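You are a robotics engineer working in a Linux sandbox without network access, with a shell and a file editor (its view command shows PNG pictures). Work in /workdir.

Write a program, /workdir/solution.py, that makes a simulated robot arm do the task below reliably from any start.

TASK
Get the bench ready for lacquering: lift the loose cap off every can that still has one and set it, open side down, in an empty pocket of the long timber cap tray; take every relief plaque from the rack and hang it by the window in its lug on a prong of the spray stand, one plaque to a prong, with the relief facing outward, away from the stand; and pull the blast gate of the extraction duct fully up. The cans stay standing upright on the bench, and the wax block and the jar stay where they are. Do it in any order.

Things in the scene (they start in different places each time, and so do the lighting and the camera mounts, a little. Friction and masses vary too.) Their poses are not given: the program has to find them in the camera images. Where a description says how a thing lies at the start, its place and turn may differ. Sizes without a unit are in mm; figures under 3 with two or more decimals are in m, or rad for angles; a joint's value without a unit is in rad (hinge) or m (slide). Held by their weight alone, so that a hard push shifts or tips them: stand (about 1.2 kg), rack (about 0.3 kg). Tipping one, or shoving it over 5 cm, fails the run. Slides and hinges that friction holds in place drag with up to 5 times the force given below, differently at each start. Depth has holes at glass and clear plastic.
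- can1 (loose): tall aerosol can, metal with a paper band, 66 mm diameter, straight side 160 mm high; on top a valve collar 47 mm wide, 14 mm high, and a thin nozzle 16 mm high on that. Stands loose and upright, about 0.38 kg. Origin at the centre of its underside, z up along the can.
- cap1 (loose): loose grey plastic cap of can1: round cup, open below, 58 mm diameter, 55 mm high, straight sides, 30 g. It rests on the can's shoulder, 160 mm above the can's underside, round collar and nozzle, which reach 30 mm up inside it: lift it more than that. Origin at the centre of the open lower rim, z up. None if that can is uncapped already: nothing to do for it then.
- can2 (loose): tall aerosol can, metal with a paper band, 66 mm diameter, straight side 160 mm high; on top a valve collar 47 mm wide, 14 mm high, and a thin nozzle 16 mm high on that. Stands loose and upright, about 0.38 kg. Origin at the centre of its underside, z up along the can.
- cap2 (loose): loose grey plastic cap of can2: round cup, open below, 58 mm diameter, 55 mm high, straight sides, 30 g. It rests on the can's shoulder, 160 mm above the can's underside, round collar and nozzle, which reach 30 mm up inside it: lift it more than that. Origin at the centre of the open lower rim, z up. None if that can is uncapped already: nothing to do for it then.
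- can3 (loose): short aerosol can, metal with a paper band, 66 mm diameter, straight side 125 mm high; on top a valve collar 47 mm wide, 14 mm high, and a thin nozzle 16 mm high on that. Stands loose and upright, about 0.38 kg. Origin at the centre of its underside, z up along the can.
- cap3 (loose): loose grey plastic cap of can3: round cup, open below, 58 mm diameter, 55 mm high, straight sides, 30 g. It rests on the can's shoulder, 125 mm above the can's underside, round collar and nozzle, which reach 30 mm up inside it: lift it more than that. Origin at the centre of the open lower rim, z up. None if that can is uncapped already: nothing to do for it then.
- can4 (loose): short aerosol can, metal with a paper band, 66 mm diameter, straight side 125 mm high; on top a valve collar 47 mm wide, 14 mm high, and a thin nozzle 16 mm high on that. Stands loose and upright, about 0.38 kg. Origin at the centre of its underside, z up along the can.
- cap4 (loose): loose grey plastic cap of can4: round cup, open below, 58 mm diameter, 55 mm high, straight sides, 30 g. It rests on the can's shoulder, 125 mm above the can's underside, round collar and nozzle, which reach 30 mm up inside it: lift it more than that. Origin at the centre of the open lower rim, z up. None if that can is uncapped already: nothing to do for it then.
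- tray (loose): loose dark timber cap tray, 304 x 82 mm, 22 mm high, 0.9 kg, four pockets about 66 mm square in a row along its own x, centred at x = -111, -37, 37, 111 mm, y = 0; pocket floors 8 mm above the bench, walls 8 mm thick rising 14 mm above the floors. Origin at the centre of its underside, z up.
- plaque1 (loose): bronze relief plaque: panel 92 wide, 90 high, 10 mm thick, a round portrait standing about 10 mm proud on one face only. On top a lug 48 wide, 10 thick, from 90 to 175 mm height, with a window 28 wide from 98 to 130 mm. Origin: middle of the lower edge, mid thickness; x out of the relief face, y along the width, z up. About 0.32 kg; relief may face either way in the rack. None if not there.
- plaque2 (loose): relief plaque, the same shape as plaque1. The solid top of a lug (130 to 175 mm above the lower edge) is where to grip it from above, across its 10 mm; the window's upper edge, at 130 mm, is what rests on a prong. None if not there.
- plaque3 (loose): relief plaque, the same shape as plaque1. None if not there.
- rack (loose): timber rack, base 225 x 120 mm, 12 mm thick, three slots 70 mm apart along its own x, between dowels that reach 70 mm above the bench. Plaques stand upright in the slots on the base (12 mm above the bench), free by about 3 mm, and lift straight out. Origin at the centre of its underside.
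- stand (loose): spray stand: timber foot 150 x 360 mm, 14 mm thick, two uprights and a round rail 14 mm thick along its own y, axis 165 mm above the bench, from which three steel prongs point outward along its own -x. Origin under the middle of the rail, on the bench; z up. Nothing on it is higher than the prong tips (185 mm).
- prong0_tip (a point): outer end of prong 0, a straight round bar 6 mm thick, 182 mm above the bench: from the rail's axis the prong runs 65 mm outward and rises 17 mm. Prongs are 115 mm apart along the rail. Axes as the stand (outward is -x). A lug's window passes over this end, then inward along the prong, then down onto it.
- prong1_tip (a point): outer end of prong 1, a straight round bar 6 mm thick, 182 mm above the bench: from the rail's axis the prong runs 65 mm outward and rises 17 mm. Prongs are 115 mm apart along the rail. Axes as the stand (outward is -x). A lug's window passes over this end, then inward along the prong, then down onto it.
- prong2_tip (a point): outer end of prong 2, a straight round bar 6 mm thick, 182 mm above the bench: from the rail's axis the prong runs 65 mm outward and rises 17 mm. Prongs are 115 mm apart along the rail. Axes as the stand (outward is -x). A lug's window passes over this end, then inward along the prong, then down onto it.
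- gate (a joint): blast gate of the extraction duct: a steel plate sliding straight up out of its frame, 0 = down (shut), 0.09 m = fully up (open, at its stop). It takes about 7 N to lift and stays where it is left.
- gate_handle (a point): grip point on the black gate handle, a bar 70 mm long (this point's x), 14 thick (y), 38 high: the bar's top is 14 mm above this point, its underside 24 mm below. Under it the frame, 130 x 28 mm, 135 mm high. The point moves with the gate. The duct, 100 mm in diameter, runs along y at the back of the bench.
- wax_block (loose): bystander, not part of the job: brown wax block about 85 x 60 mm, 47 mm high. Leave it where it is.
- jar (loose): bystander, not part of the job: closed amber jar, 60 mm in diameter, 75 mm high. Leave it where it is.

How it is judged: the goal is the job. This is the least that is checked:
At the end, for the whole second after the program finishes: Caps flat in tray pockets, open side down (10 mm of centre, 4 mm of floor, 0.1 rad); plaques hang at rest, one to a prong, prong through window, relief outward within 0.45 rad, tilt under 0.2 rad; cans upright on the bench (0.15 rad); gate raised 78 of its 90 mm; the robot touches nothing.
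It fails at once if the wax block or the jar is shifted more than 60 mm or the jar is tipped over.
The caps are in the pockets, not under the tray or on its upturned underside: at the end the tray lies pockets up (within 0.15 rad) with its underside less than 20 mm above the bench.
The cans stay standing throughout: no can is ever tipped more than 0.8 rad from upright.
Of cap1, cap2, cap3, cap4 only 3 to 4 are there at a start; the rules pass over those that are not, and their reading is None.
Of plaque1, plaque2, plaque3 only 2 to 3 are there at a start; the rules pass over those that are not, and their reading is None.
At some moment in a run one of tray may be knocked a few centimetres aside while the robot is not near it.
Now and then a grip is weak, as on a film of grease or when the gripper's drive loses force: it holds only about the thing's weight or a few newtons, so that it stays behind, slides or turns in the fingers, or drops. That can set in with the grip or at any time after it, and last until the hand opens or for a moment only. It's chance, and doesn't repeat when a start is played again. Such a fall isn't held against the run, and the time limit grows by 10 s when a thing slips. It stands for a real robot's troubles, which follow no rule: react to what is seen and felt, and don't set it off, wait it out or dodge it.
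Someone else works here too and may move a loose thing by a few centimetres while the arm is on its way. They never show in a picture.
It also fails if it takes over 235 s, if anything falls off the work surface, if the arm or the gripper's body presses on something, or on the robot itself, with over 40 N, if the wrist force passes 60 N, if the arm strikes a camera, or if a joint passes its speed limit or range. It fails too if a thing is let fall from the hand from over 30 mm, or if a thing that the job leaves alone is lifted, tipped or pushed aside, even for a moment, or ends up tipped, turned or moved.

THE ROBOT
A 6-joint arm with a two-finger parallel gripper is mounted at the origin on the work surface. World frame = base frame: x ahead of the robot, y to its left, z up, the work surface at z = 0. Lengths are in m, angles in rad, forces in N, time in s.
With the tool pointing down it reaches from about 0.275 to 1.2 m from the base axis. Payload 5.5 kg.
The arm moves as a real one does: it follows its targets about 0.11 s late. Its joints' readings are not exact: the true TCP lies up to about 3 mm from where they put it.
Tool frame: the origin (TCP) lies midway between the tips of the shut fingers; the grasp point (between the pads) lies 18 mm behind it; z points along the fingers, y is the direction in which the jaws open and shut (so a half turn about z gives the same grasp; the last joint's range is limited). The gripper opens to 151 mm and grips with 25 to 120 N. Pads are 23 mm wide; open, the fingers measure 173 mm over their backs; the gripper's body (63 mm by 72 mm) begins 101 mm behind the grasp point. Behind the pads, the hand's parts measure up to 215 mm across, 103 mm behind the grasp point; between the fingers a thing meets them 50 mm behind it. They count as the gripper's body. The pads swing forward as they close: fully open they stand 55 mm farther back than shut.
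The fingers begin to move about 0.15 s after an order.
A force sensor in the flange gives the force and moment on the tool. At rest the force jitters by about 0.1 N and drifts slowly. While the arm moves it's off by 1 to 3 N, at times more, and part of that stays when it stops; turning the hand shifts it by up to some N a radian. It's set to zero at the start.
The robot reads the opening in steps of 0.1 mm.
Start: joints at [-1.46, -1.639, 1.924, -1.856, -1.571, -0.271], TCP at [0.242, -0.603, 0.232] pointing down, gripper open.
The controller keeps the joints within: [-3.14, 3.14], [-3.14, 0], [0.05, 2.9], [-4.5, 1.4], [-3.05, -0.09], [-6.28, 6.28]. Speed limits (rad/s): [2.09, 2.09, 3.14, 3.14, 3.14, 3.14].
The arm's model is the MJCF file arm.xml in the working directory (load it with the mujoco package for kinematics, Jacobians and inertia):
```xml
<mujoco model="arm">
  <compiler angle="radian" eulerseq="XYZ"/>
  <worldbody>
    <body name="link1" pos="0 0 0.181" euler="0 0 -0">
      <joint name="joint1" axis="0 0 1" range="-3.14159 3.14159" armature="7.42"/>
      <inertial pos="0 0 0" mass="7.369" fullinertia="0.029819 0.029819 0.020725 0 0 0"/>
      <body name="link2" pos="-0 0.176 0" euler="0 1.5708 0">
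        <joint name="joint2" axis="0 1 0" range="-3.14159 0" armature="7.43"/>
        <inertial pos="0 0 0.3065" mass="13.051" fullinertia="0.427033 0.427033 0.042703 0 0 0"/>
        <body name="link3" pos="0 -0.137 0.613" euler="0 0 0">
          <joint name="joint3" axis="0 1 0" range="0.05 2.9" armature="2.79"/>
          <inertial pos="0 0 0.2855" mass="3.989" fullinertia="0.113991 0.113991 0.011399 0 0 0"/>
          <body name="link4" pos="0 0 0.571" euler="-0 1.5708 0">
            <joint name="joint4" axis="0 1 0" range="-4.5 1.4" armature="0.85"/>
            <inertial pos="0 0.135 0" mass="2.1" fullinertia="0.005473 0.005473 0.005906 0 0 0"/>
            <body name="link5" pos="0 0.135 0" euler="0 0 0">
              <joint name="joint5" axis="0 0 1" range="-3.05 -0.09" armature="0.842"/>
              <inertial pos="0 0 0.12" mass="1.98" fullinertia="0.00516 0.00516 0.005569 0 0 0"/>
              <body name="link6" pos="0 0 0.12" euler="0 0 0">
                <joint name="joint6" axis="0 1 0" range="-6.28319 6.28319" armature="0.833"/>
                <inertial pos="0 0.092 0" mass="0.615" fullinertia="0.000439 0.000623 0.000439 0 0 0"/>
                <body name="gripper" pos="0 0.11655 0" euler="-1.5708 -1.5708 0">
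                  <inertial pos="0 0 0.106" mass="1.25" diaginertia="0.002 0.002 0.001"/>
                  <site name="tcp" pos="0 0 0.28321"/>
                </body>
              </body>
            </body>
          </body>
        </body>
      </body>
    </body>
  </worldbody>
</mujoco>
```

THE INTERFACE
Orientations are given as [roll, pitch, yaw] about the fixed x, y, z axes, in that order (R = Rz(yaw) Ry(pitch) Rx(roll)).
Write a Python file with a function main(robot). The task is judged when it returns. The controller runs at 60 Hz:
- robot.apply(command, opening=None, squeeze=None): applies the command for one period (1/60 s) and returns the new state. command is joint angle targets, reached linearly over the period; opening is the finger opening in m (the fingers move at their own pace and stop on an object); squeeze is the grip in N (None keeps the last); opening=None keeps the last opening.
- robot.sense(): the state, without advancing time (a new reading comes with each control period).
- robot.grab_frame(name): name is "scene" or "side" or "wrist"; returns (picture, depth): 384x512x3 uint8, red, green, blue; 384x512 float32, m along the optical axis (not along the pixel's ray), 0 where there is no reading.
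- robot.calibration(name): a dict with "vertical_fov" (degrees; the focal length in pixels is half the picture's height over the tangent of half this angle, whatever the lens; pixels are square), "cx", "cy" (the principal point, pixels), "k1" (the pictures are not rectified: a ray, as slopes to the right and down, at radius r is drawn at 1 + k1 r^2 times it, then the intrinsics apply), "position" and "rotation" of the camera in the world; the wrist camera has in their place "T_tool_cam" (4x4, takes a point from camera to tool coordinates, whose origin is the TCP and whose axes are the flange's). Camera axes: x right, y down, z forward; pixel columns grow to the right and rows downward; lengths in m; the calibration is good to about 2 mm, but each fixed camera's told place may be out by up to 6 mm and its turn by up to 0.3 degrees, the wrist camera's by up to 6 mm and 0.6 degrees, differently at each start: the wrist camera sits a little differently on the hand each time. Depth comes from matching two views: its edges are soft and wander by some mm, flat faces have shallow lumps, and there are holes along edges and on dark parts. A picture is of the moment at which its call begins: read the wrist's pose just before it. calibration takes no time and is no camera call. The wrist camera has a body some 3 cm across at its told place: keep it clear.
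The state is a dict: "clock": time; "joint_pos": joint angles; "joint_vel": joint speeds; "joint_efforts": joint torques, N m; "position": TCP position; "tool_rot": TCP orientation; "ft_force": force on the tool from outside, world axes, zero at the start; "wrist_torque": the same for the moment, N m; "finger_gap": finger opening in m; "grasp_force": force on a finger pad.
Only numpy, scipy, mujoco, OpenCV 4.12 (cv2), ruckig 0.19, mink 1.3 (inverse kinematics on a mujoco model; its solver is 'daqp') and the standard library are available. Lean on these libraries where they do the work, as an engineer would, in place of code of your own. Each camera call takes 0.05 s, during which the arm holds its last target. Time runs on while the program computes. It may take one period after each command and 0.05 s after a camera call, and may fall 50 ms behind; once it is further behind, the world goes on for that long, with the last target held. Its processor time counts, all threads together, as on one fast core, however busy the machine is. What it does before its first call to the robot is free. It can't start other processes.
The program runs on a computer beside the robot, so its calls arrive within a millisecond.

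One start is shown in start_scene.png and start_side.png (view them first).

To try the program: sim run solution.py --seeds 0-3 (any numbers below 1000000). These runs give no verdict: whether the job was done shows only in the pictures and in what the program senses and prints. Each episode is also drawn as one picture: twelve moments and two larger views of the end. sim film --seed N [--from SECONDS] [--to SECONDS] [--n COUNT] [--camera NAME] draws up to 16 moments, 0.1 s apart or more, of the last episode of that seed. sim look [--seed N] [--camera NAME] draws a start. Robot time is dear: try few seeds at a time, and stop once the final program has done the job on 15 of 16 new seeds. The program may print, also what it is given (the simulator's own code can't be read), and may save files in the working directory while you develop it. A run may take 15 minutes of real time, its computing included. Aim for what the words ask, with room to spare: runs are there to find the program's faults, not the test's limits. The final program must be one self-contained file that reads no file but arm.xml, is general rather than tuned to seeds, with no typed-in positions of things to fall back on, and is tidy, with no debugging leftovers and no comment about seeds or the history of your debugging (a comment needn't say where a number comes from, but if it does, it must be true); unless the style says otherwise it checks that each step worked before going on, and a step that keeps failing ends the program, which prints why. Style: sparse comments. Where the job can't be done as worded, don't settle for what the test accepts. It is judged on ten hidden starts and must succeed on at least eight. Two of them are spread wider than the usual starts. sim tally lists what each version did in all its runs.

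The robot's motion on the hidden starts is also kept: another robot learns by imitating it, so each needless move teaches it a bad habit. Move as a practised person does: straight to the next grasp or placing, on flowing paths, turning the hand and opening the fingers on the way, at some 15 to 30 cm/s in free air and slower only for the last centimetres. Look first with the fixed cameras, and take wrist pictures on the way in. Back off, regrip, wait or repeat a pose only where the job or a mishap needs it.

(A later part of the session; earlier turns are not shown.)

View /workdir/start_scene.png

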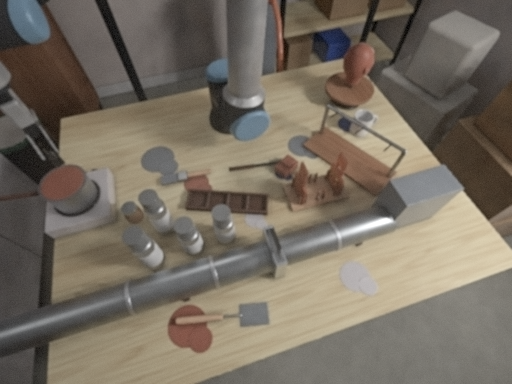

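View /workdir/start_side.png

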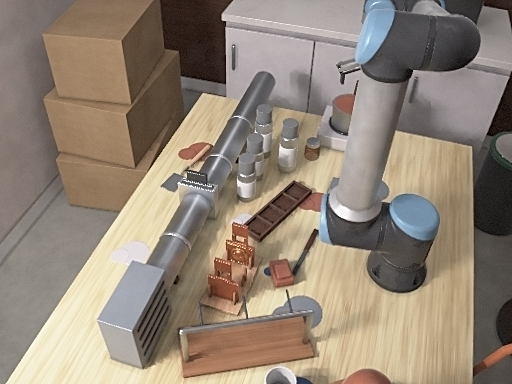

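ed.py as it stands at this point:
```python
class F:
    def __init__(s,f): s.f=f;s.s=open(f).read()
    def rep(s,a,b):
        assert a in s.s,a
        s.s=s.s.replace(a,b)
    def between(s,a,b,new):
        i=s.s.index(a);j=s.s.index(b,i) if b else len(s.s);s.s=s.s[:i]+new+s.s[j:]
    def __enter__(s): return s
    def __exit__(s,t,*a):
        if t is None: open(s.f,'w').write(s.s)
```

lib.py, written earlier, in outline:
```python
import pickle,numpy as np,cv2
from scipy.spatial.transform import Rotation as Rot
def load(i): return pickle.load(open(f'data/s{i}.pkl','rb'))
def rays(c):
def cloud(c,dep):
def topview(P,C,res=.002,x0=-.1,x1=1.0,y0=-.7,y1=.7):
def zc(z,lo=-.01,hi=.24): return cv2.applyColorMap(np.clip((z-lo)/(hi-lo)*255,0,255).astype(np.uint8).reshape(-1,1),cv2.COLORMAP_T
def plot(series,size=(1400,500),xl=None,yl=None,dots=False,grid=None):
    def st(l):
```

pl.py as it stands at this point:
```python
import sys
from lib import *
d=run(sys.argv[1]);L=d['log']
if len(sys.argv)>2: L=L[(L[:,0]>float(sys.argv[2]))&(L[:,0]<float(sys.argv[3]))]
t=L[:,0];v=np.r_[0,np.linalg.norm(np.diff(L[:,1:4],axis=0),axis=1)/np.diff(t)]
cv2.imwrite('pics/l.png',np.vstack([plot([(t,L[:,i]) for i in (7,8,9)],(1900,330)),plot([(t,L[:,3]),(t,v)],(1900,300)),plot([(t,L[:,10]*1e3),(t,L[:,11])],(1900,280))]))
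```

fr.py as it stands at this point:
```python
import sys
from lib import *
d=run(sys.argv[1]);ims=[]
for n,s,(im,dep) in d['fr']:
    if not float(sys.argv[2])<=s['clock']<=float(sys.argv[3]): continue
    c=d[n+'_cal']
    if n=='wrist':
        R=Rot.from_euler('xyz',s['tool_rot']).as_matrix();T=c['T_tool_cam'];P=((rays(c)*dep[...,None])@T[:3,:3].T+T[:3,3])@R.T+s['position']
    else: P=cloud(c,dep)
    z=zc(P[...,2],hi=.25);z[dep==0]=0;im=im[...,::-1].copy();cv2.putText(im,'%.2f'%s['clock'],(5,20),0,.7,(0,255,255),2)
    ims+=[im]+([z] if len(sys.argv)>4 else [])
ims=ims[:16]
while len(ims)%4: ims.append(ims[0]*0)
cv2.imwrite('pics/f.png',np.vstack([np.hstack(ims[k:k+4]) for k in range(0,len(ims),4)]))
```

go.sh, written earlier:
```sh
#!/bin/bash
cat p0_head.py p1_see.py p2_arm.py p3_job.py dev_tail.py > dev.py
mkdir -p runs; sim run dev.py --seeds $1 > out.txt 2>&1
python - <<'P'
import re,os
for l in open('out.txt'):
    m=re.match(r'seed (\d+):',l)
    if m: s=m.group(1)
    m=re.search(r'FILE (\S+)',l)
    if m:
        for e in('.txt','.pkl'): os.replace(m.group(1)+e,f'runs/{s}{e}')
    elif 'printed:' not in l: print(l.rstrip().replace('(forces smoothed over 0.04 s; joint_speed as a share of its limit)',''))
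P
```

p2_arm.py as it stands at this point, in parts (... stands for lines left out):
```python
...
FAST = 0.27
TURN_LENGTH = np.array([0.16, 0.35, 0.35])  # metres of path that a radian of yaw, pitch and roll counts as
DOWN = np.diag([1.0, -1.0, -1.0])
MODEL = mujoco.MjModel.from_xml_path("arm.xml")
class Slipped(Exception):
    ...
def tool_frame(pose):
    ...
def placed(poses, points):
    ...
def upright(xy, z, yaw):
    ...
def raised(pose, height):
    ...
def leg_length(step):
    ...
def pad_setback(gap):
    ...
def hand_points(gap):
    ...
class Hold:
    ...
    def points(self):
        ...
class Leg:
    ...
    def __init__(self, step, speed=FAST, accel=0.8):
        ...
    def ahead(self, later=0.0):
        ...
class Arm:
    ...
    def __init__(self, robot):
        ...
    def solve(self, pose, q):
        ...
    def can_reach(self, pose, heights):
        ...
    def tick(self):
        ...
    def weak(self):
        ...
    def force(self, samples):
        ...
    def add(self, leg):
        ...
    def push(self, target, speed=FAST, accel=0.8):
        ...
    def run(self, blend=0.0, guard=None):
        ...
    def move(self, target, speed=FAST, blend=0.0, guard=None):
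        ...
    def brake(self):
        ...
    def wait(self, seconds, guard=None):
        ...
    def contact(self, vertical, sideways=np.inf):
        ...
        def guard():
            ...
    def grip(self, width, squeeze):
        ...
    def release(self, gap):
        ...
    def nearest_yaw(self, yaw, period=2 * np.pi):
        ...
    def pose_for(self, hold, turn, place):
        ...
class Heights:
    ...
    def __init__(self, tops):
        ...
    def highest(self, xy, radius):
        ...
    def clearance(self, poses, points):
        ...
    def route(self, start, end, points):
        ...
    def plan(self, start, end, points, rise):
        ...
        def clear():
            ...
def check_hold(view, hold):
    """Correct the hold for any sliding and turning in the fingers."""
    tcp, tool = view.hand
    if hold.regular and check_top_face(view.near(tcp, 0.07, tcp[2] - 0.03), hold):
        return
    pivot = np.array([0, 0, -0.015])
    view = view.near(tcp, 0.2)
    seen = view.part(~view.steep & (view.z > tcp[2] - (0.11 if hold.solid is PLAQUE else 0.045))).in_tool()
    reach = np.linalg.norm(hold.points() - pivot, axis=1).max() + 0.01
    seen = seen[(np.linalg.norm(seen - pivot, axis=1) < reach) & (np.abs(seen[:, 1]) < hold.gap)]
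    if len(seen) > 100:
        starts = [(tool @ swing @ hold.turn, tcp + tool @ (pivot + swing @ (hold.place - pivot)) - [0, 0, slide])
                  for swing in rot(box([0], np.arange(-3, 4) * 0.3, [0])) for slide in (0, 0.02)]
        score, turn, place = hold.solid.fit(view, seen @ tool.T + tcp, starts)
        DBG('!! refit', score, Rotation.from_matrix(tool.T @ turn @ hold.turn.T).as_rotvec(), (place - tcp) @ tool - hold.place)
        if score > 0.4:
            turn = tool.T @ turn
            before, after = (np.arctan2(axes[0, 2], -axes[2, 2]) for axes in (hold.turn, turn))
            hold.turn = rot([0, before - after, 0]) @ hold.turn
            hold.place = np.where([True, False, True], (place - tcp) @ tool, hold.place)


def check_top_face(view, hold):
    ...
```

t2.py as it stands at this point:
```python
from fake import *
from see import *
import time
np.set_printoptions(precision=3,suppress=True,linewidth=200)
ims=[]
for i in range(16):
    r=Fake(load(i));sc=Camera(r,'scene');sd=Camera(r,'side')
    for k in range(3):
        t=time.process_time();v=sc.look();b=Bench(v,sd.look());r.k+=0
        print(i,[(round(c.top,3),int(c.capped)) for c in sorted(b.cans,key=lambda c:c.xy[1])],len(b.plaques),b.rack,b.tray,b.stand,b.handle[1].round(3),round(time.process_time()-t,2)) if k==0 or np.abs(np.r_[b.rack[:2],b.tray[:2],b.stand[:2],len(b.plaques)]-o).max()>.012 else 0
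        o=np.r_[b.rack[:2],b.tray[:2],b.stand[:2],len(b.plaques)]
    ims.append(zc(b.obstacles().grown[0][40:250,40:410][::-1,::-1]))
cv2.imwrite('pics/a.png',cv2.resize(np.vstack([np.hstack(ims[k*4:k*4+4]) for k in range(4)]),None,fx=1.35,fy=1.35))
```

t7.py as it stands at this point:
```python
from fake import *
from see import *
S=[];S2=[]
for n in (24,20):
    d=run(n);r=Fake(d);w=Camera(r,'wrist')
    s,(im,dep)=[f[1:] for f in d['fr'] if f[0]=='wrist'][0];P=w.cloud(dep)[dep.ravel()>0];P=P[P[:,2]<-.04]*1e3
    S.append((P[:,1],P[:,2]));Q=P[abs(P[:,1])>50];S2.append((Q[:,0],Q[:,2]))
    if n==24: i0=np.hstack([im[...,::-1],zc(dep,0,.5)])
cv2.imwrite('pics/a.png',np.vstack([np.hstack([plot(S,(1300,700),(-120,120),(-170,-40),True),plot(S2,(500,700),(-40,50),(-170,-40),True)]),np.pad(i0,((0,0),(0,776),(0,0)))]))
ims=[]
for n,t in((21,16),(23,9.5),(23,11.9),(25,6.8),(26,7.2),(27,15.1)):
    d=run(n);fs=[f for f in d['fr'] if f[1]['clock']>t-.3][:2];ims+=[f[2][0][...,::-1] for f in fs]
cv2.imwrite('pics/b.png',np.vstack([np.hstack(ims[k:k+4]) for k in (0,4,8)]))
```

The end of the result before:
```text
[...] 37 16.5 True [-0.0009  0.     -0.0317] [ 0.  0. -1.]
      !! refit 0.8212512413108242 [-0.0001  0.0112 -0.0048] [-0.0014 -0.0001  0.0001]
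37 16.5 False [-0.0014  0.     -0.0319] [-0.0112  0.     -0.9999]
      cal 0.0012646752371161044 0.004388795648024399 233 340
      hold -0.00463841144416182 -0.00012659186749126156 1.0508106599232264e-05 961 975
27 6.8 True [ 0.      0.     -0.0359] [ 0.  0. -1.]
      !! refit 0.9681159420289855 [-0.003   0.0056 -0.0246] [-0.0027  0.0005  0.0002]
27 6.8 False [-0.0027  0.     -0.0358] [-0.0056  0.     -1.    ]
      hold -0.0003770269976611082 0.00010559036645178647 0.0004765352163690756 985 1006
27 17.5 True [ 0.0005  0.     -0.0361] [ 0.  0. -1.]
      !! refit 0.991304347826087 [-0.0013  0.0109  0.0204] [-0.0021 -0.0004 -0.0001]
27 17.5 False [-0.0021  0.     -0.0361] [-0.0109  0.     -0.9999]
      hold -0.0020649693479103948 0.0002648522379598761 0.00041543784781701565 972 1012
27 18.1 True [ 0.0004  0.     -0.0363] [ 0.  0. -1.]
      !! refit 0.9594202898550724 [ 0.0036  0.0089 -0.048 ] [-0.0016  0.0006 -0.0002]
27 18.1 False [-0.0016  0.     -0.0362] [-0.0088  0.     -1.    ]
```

```bash
cd /workdir; python - <<'E'
from ed import F
with F('p2_arm.py') as f:
    f.between('        starts = [(tool @ swing','        DBG(\'!! refit','''        points = seen @ tool.T + tcp
        score, turn, place = hold.solid.fit(view, points, [(tool @ hold.turn, tcp + tool @ hold.place)])
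        if score < 0.65:
            starts = [(tool @ swing @ hold.turn, tcp + tool @ (pivot + swing @ (hold.place - pivot)) - [0, 0, slide])
                      for swing in rot(box([0], np.arange(-3, 4) * 0.3, [0])) for slide in (0, 0.02)]
            score, turn, place = hold.solid.fit(view, points, starts)
''')
    f.rep('if score > 0.4:','if score > 0.55:')
E
cat > tailchk.txt <<'E'
_g=Job.do_gate
def _gg(s):
    _g(s)
    for _ in range(6): s.wrist.look();s.arm.wait(.07)
    s.side.look()
Job.do_gate=_gg
E
time ./go.sh 40-51 "$(cat tailchk.txt)" | grep -v drawn
```

```text
seed 40: ran (51.81 s, 1.61 s of it while the program computed)
  peaks : {'wrist_N': 27.46, 'joint_speed': 0.66}; upsets: ['tray knocked at 28.5 s']
    27.60 !! hold -0.0215 -0.0104 0.0013 310 325
    33.60 !! weak on [0.4429 0.1395 0.1915]
    33.60 !! slipped [0.4429 0.1395 0.1915]
    33.62 !! weak off 0.0167 0.0000 0.0005
    Done: 3 caps in the tray, 2 plaques hung, gate up.
seed 41: ran (55.06 s, 1.68 s of it while the program computed)
  peaks : {'wrist_N': 27.76, 'joint_speed': 0.57}; upsets: ['tray was moved 15 mm at 3.2 s']
    Done: 4 caps in the tray, 2 plaques hung, gate up.
seed 42: ran (58.77 s, 2.08 s of it while the program computed)
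  peaks : {'wrist_N': 27.82, 'joint_speed': 0.59}; upsets: ['tray knocked at 15.4 s']
    17.29 !! weak on [ 0.5719 -0.0996  0.1442]
    17.29 !! regrip
    17.44 !! weak off 0.1500 0.4630 0.0590
    35.57 !! weak on [0.5064 0.1885 0.1578]
    35.57 !! regrip
    35.72 !! weak off 0.1500 16.4800 0.0088
    Done: 3 caps in the tray, 3 plaques hung, gate up.
seed 43: ran (60.04 s, 1.74 s of it while the program computed)
  peaks : {'wrist_N': 20.48, 'joint_speed': 0.58}; upsets: ['tray knocked at 36.7 s']
    16.42 !! weak on [ 0.5843 -0.2249  0.1443]
    16.42 !! regrip
    16.57 !! weak off 0.1500 1.2331 0.0580
    Done: 4 caps in the tray, 3 plaques hung, gate up.
seed 44: ran (51.61 s, 2.49 s of it while the program computed)
  peaks : {'wrist_N': 20.81, 'joint_speed': 0.6}; upsets: ['tray knocked at 15.0 s']
    5.65 !! weak on [ 0.4644 -0.3726  0.2343]
    7.83 !! weak off 2.1833 12.0591 0.0583
    Done: 4 caps in the tray, 2 plaques hung, gate up.
seed 45: ran (43.56 s, 1.82 s of it while the program computed)
  peaks : {'wrist_N': 25.75, 'joint_speed': 0.57}; upsets: ['tray knocked at 31.1 s']
    Done: 3 caps in the tray, 2 plaques hung, gate up.
seed 46: ran (62.73 s, 1.86 s of it while the program computed)
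  peaks : {'wrist_N': 27.13, 'joint_speed': 0.59}; upsets: ['tray knocked at 24.1 s']
    26.21 !! room -0.0040
    Done: 4 caps in the tray, 3 plaques hung, gate up.
seed 47: ran (63.73 s, 3.16 s of it while the program computed)
  peaks : {'wrist_N': 27.22, 'joint_speed': 0.59}; upsets: ['tray knocked at 38.2 s']
    Done: 4 caps in the tray, 3 plaques hung, gate up.
seed 48: ran (53.67 s, 1.9 s of it while the program computed)
  peaks : {'wrist_N': 26.39, 'joint_speed': 0.5}; upsets: ['tray was moved 16 mm at 4.9 s']
    5.67 !! room 0.0000
    Done: 4 caps in the tray, 2 plaques hung, gate up.
seed 49: ran (47.22 s, 1.4 s of it while the program computed)
  peaks : {'wrist_N': 26.43, 'joint_speed': 0.59}; upsets: ['tray was moved 26 mm at 6.1 s']
    17.27 !! weak on [ 0.5765 -0.1538  0.1454]
    17.27 !! regrip
    17.42 !! weak off 0.1500 1.3794 0.0578
    18.88 !! weak on [ 0.5763 -0.1537  0.163 ]
    20.30 !! weak off 1.4167 34.9409 0.0566
    Done: 3 caps in the tray, 2 plaques hung, gate up.
seed 50: ran (62.33 s, 2.58 s of it while the program computed)
  peaks : {'wrist_N': 25.57, 'joint_speed': 0.59}
    30.59 !! look again
    Done: 4 caps in the tray, 3 plaques hung, gate up.
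seed 51: ran (58.67 s, 1.05 s of it while the program computed)
  peaks : {'wrist_N': 26.46, 'joint_speed': 0.57}; upsets: ['tray knocked at 32.0 s']
    3.68 !! weak on [ 0.441  -0.5079  0.1431]
    3.68 !! regrip
    3.83 !! weak off 0.1500 1.9700 0.0578
    Done: 4 caps in the tray, 3 plaques hung, gate up.
12 run

real	9m35.951s
user	0m0.098s
sys	0m0.118s
```

```bash
cd /workdir; cat > ends.py <<'E'
import sys
from lib import *
A=[];B=[]
for n in range(int(sys.argv[1]),int(sys.argv[2])+1):
    d=run(n);fs=d['fr'];W=np.array([f[2][0].astype(np.float32).mean(2) for f in fs[-7:-1]])
    W=np.array([cv2.GaussianBlur(w/w.mean(),(0,0),1) for w in W[1:]]);sd=np.clip(W.std(0)*4000,0,255).astype(np.uint8)
    im=fs[-2][2][0][...,::-1].copy();cv2.putText(im,str(n),(5,20),0,.7,(0,255,255),2)
    A.append(np.vstack([im,cv2.resize(fs[-1][2][0][90:384,100:400,::-1],(512,384))]));B.append(sd)
cv2.imwrite('pics/a.png',cv2.resize(np.vstack([np.hstack(A[k:k+4]) for k in range(0,len(A),4)]),None,fx=.85,fy=.85,interpolation=cv2.INTER_AREA));cv2.imwrite('pics/b.png',np.vstack([np.hstack(B[k:k+4]) for k in range(0,len(A),4)]))
E
python ends.py 40 51; grep -hE "landed|lug |gate|seated" runs/{40,41,42,43,44,45,46,47}.txt | cut -d' ' -f2- | sort | cut -c1-80 | column -c 200; grep -B6 -A8 "look again" runs/50.txt | cut -c1-260;  grep -B6 -A8 "!! room" runs/46.txt | cut -c1-200
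```

View /workdir/pics/a.png

View /workdir/pics/b.png

```text
26.69 hold -0.0032 0.0000 0.0005 985 997
26.71 tray [ 0.4079 -0.2076  2.7151] 0.9345
26.73 room 0.0120
28.36 seated 0.0622 0.0637
28.36 travel [ 0.3067 -0.1613  0.0295 -1.2031  0.      0.    ] [0.4398 0.1841 0.242  0.007  0.     0.    ] 0.0509 0.0000 -0.3581 -1.8580
30.59 plaques [Plaque(pose=array([0.4577, 0.0931, 1.5466]), relief=1.0), Plaque(pose=array([0.4583, 0.1616, 1.5661]), relief=0.0)]
30.59 !! look again
30.59 travel [0.4398 0.1841 0.242  0.007  0.     0.    ] [0.439  0.3041 0.257  0.007  0.     0.    ] 0.0000 0.0000 -0.0075 -0.4695
31.43 plaques [Plaque(pose=array([0.4558, 0.163 , 1.55  ]), relief=1.0), Plaque(pose=array([0.4567, 0.2336, 1.5567]), relief=-1.0), Plaque(pose=array([0.4553, 0.0928, 1.548 ]), relief=1.0)]
33.12 grip 0.0083 45.6089
33.12 prong (1, 0.11) -0.1202
33.12 travel [ 0.4567  0.2336  0.154  -0.0141  0.      0.    ] [0.444  0.3326 0.222  0.6717 0.     0.    ] 0.0850 -0.0117 -0.4996 -0.9254
34.41 hold -0.0033 0.0003 0.0007 564 595
34.42 stand [0.3806 0.4133 2.2145] 369 372 3551 3771
36.24 landed [-0.0002 -0.0001  0.0002]
24.17 can Can(xy=array([ 0.5798, -0.3032]), top=0.13868605458736422, capped=False) None
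24.17 tray [ 0.4546 -0.1092  1.1258] 0.7881
24.17 pocket 3.0000 4.7910 0.0968
24.17 travel [ 0.5739 -0.203   0.1786 -1.4756  0.      0.    ] [ 0.5024 -0.009   0.112  -1.4921  0.      0.    ] 0.0560 -0.1190 -0.3814 -1.1513
26.10 hold -0.0006 -0.0000 0.0007 1000 1015
26.12 tray [ 0.5134 -0.1139  1.1142] 0.9558
26.21 !! room -0.0040
26.21 pocket 3.0000 3.7321 0.2375
26.21 travel [ 0.5623 -0.0135  0.1145 -1.4921  0.      0.    ] [ 0.5629 -0.0138  0.112  -2.551   0.      0.    ] 0.0000 0.0000 -0.0075 -0.6392
27.21 hold 0.0029 -0.0001 0.0003 1020 1030
27.23 tray [ 0.5144 -0.1134  1.121 ] 0.9579
27.24 room 0.0120
28.98 seated 0.0619 0.0635
28.98 travel [ 0.5635 -0.0128  0.0296 -2.551   0.      0.    ] [ 0.5224  0.1692  0.242  -3.1324  0.      0.    ] 0.1558 -0.0004 -0.5813 -1.3082
30.73 plaques [Plaque(pose=array([0.4963, 0.1056, 1.5676]), relief=-1.0), Plaque(pose=array([0.4972, 0.2421, 1.5526]), relief=1.0), Plaque(pose=array([0.4971, 0.1735, 1.5581]), relief=0.0)]
bash: column: command not found
```

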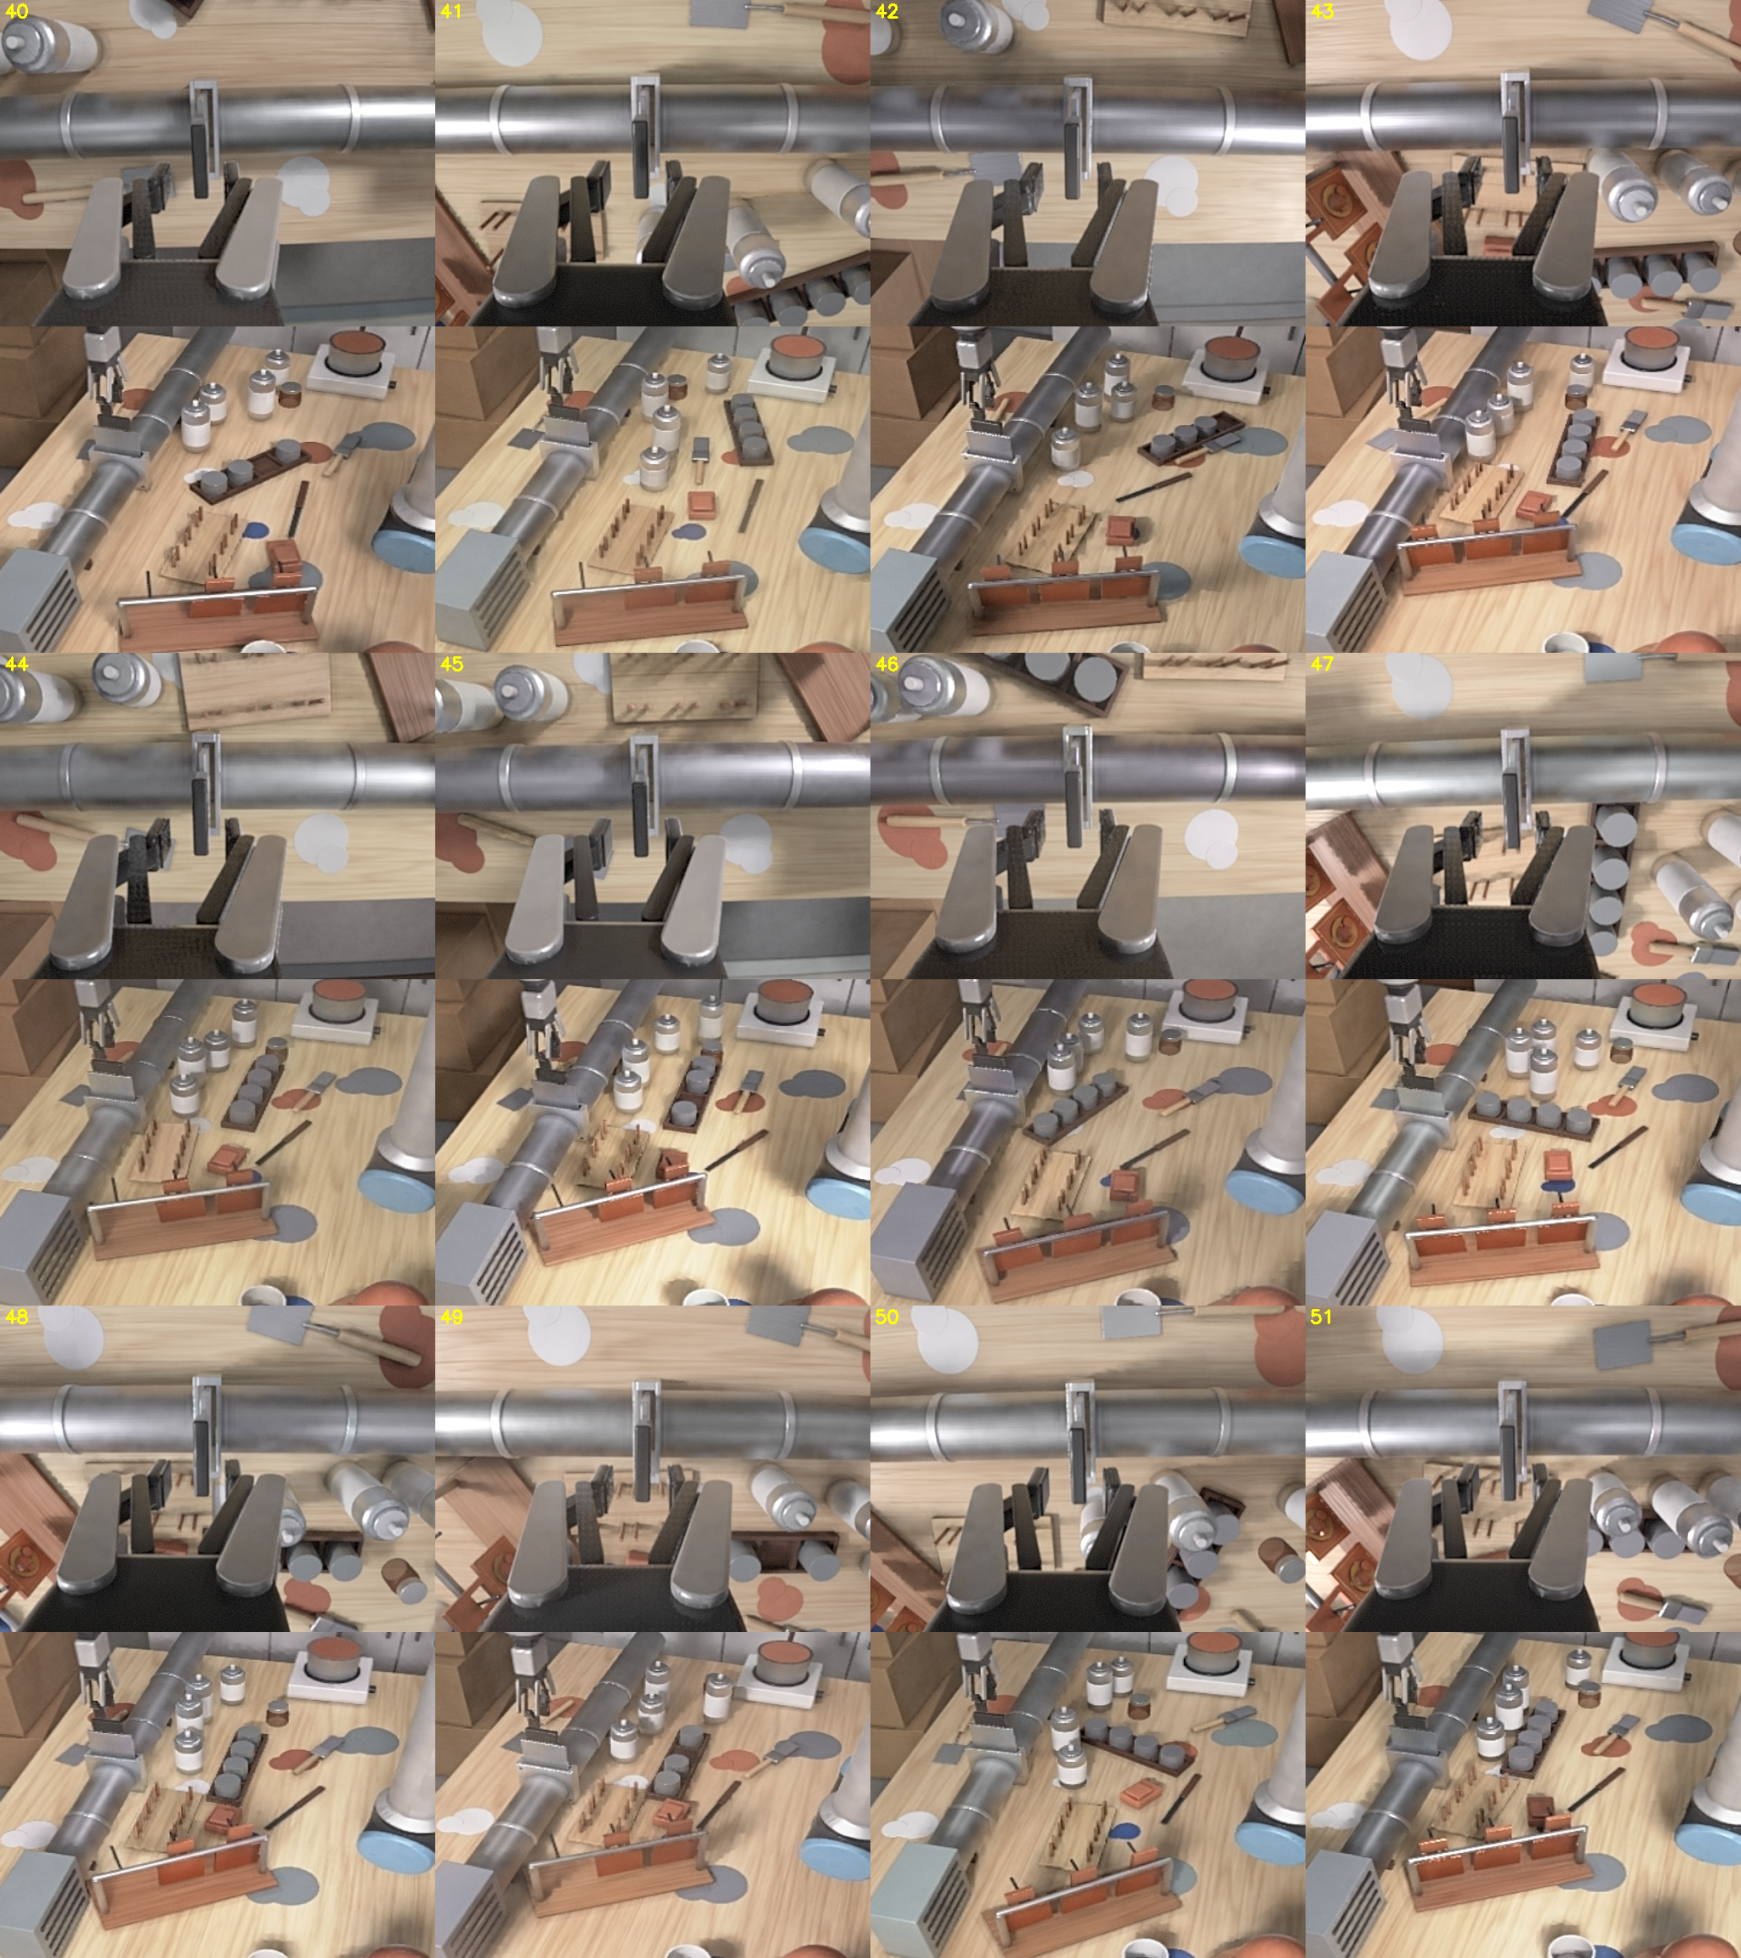

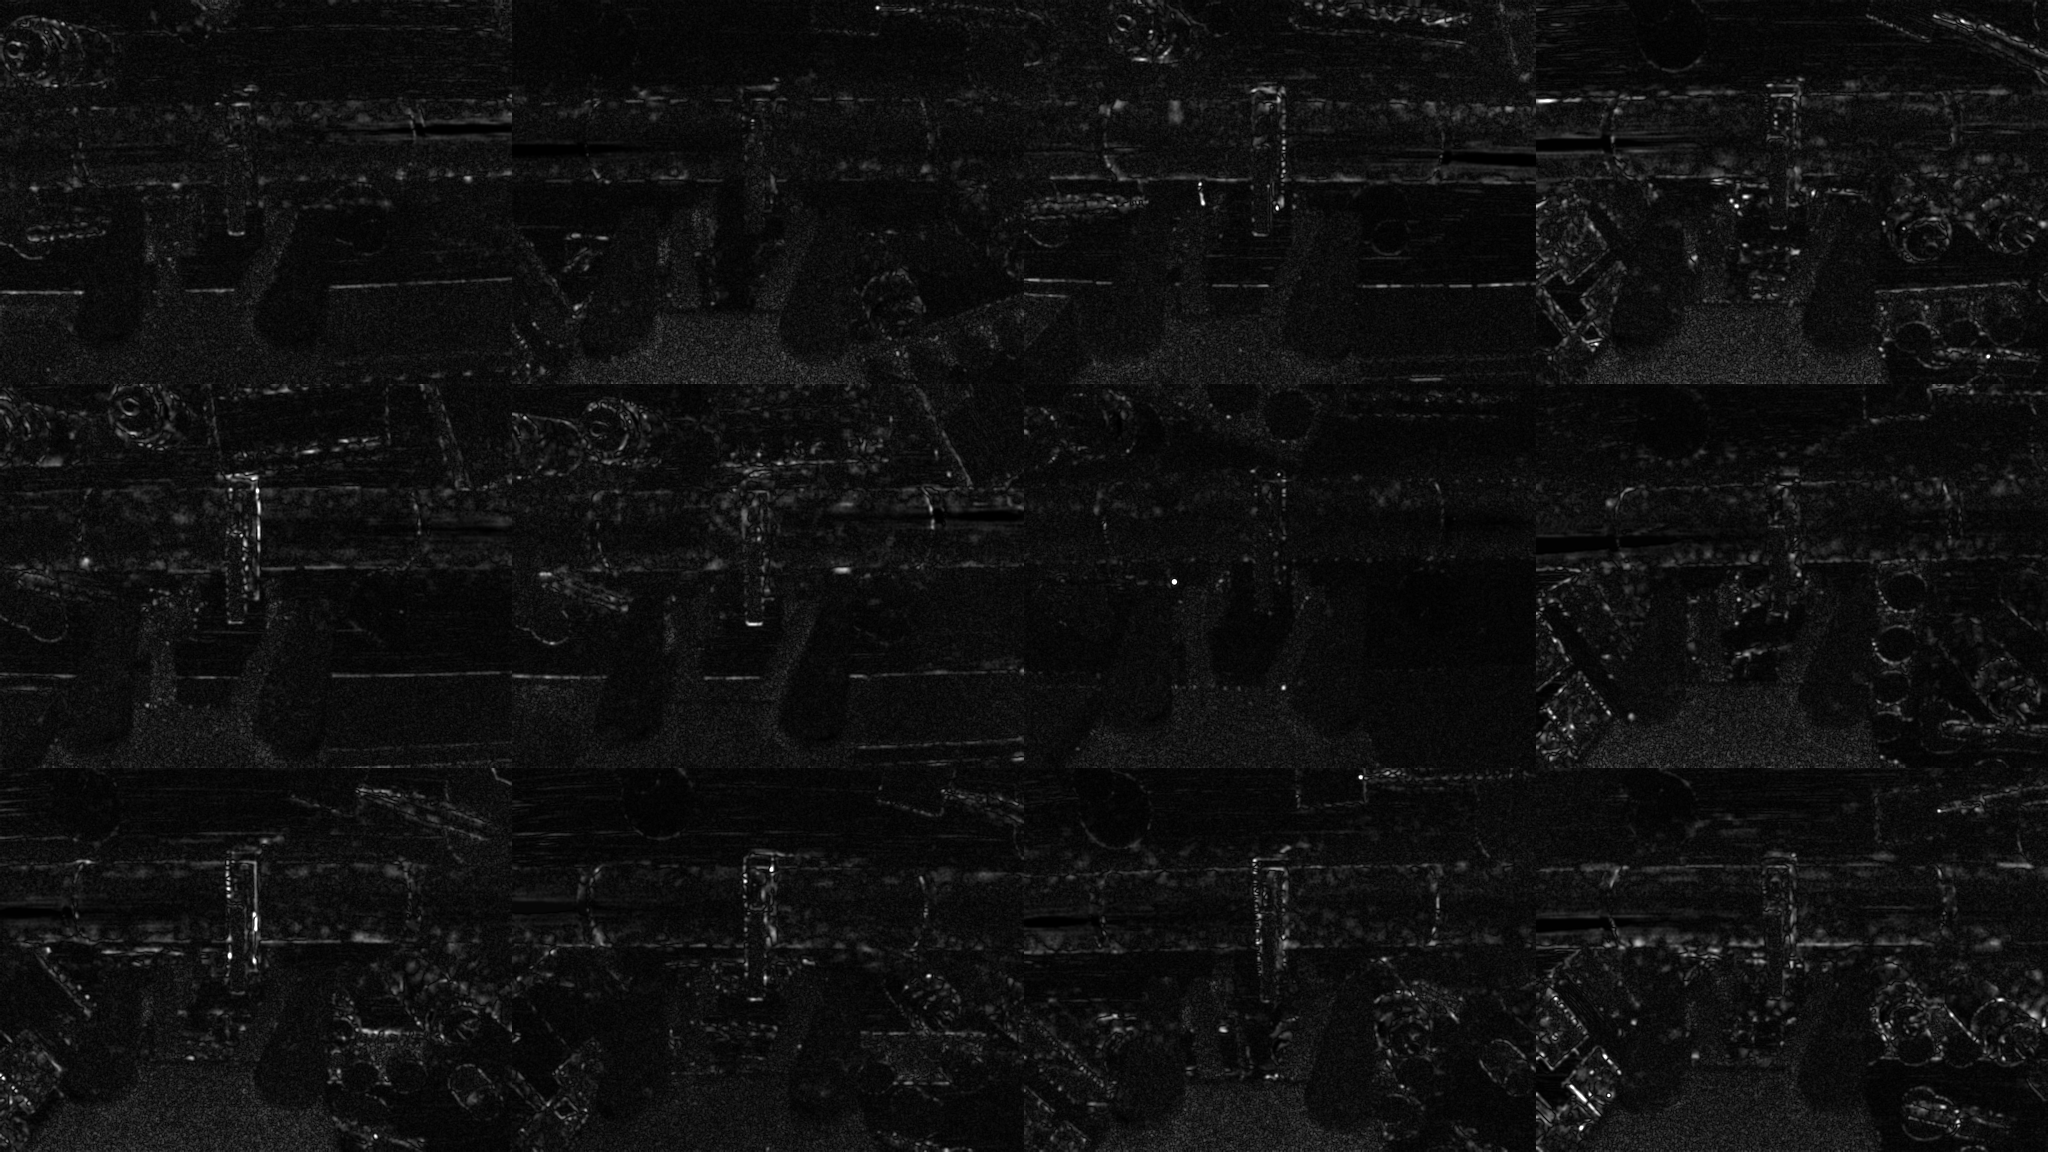

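```bash
cd /workdir; python - <<'E'
from lib import *
for n,boxes in((51,[(5,225,55,275),(45,285,95,335),(400,215,450,265)]),(47,[(5,225,55,275),(15,300,75,360),(350,190,410,250)]),(43,[(15,210,75,270),(50,270,100,320),(380,215,430,265)])):
    fs=run(n)['fr'][-7:-1]
    for x0,y0,x1,y1 in boxes:
        G=[cv2.cvtColor(f[2][0],cv2.COLOR_RGB2GRAY).astype(np.float32)[y0:y1,x0:x1] for f in fs]
        D=np.array([cv2.findTransformECC(G[1],g,np.eye(2,3,dtype=np.float32),cv2.MOTION_TRANSLATION)[1][:,2] for g in G[1:]])
        print(n,(x0,y0),D.T.round(2).tolist())
E
grep -hE "landed|lug |gate|seated" runs/{40,41,42,43,44,45,46,47,48,49}.txt | cut -d' ' -f2- | sort | tr '\n' ';'; python pl.py 47; python fr.py 50 30 32 z
```

View /workdir/pics/l.png

View /workdir/pics/f.png

```text
51 (5, 225) [[-0.0, 0.03999999910593033, 0.029999999329447746, 0.03999999910593033, 0.019999999552965164], [0.0, -0.14000000059604645, -0.10000000149011612, -0.10000000149011612, -0.12999999523162842]]
51 (45, 285) [[-0.0, -0.019999999552965164, -0.009999999776482582, -0.0, -0.0], [-0.0, -0.1599999964237213, -0.12999999523162842, -0.12999999523162842, -0.12999999523162842]]
51 (400, 215) [[0.0, 0.07000000029802322, 0.05000000074505806, 0.05999999865889549, 0.05000000074505806], [-0.0, -0.12999999523162842, -0.18000000715255737, -0.18000000715255737, -0.17000000178813934]]
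47 (5, 225) [[0.0, -0.05999999865889549, -0.07999999821186066, -0.03999999910593033, 0.019999999552965164], [0.0, -0.27000001072883606, -0.25999999046325684, -0.2199999988079071, -0.14000000059604645]]
47 (15, 300) [[-0.0, 0.0, -0.009999999776482582, -0.019999999552965164, -0.019999999552965164], [-0.0, -0.12999999523162842, -0.10999999940395355, -0.14000000059604645, -0.11999999731779099]]
47 (350, 190) [[-0.0, 0.05000000074505806, 0.05999999865889549, 0.05999999865889549, 0.05999999865889549], [0.0, -0.15000000596046448, -0.1599999964237213, -0.15000000596046448, -0.1599999964237213]]
43 (15, 210) [[0.0, 0.009999999776482582, 0.019999999552965164, 0.009999999776482582, 0.03999999910593033], [0.0, -0.23999999463558197, -0.2199999988079071, -0.23999999463558197, -0.2199999988079071]]
43 (50, 270) [[-0.0, 0.05999999865889549, 0.07000000029802322, 0.07999999821186066, 0.07000000029802322], [-0.0, -0.15000000596046448, -0.17000000178813934, -0.18000000715255737, -0.17000000178813934]]
43 (380, 215) [[-0.0, 0.03999999910593033, 0.029999999329447746, 0.03999999910593033, 0.05000000074505806], [-0.0, -0.2199999988079071, -0.23000000417232513, -0.23999999463558197, -0.23000000417232513]]
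gate False 13.7488 [ 0.6974 -0.0198  0.2379];gate False 13.9801 [0.6997 0.0371 0.2373];gate False 14.0671 [ 0.6875 -0.0364  0.237 ];gate False 14.0810 [0.694  0.0323 0.238 ];gate False 14.2971 [0.6895 0.0262 0.2363];gate False 14.3859 [ 0.6921 -0.0162  0.2362];gate False 14.5414 [0.6873 0.0578 0.2384];gate False 15.4365 [0.6907 0.0468 0.237 ];gate False 7.5008 [0.6884 0.0472 0.2372];gate False 9.3653 [0.6944 0.0007 0.238 ];landed [-0.0001 -0.     -0.0001];landed [-0.0001 -0.     -0.0006];landed [-0.0001 -0.     -0.0027];landed [-0.0001 -0.0001  0.0008];landed [-0.0001 -0.0001 -0.0009];landed [-0.0002 -0.      0.0005];landed [-0.0002 -0.      0.0005];landed [-0.0002 -0.      0.0007];landed [-0.0002 -0.      0.0007];landed [-0.0002 -0.      0.0007];landed [-0.0002 -0.     -0.0012];landed [-0.0002 -0.     -0.0014];landed [-0.0002 -0.     -0.0023];landed [-0.0002 -0.0001  0.0002];landed [-0.0002 -0.0001 -0.0001];landed [-0.0002 -0.0001 -0.0001];landed [-0.0002 -0.0001 -0.0003];landed [-0.0002 -0.0001 -0.0007];landed [-0.0002 -0.0001 -0.0008];landed [-0.0002 -0.0001 -0.0009];landed [-0.0002 -0.0001 -0.0012];landed [-0.0002 -0.0001 -0.0012];landed [-0.0002 -0.0001 -0.0021];landed [-0.0002 -0.0001 -0.0029];lug 1049;lug 1104;lug 1122;lug 1128;lug 1148;lug 1166;lug 1220;lug 1220;lug 1222;lug 1222;lug 1223;lug 1243;lug 1272;lug 1284;lug 1311;lug 1333;lug 1367;lug 1380;lug 1407;lug 1425;lug 1430;lug 1438;lug 1474;lug 1713;seated 0.0616 0.0632;seated 0.0617 0.0633;seated 0.0617 0.0633;seated 0.0618 0.0633;seated 0.0618 0.0634;seated 0.0618 0.0634;seated 0.0618 0.0634;seated 0.0618 0.0634;seated 0.0619 0.0634;seated 0.0619 0.0635;seated 0.0619 0.0635;seated 0.0619 0.0635;seated 0.0619 0.0635;seated 0.0619 0.0635;seated 0.0619 0.0635;seated 0.0619 0.0636;seated 0.0620 0.0635;seated 0.0620 0.0636;seated 0.0620 0.0636;seated 0.0620 0.0636;seated 0.0621 0.0637;seated 0.0621 0.0637;seated 0.0621 0.0637;seated 0.0621 0.0637;seated 0.0622 0.0638;seated 0.0622 0.0638;seated 0.0622 0.0638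;seated 0.0623 0.0639;seated 0.0623 0.0639;seated 0.0623 0.0639;seated 0.0623 0.0639;seated 0.0623 0.0639;seated 0.0624 0.0640;seated 0.0624 0.0640;seated 0.0624 0.0640;seated 0.0624 0.0641;
```

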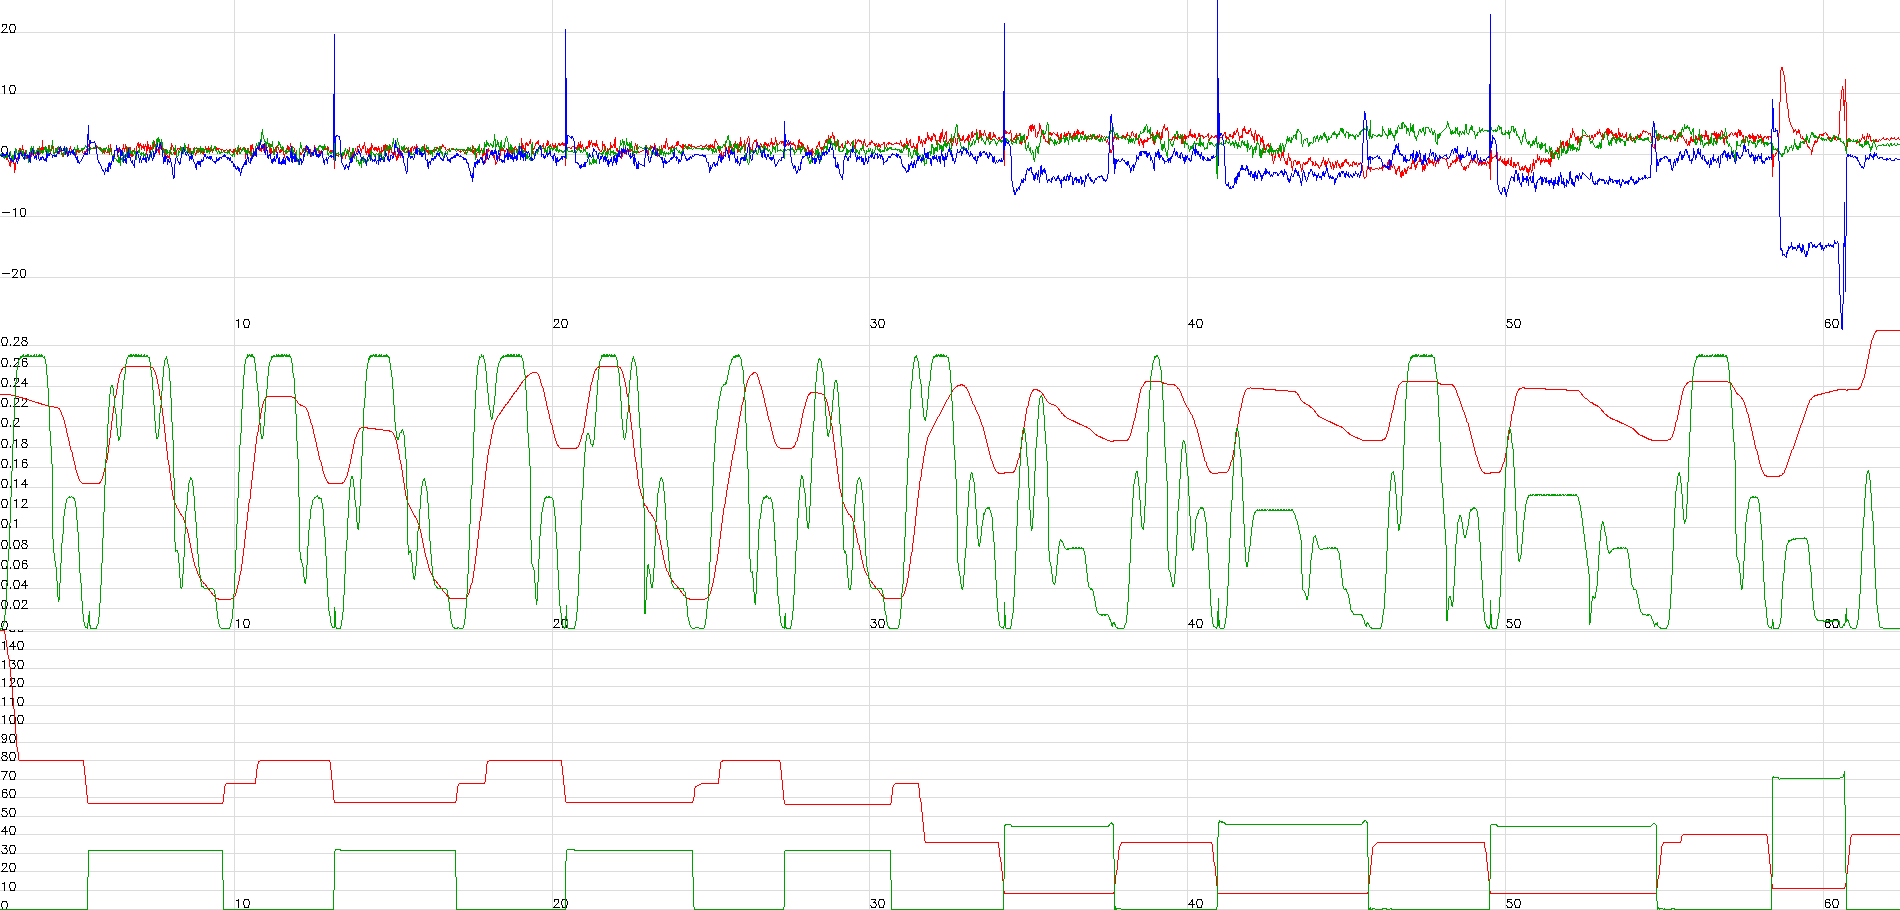

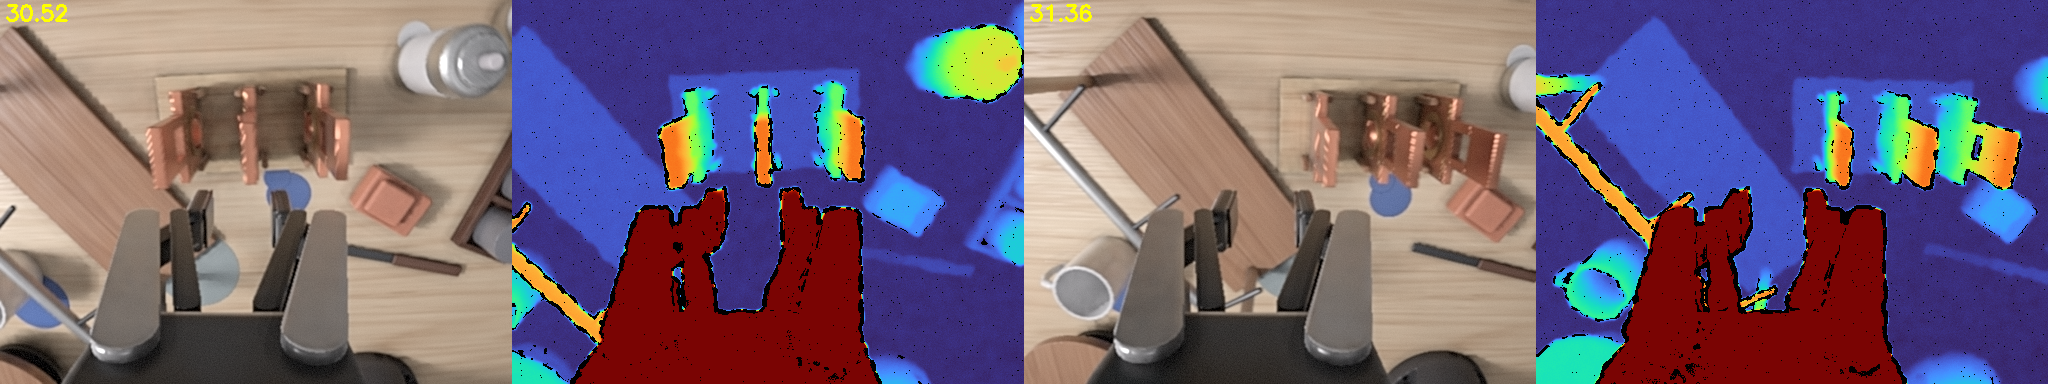

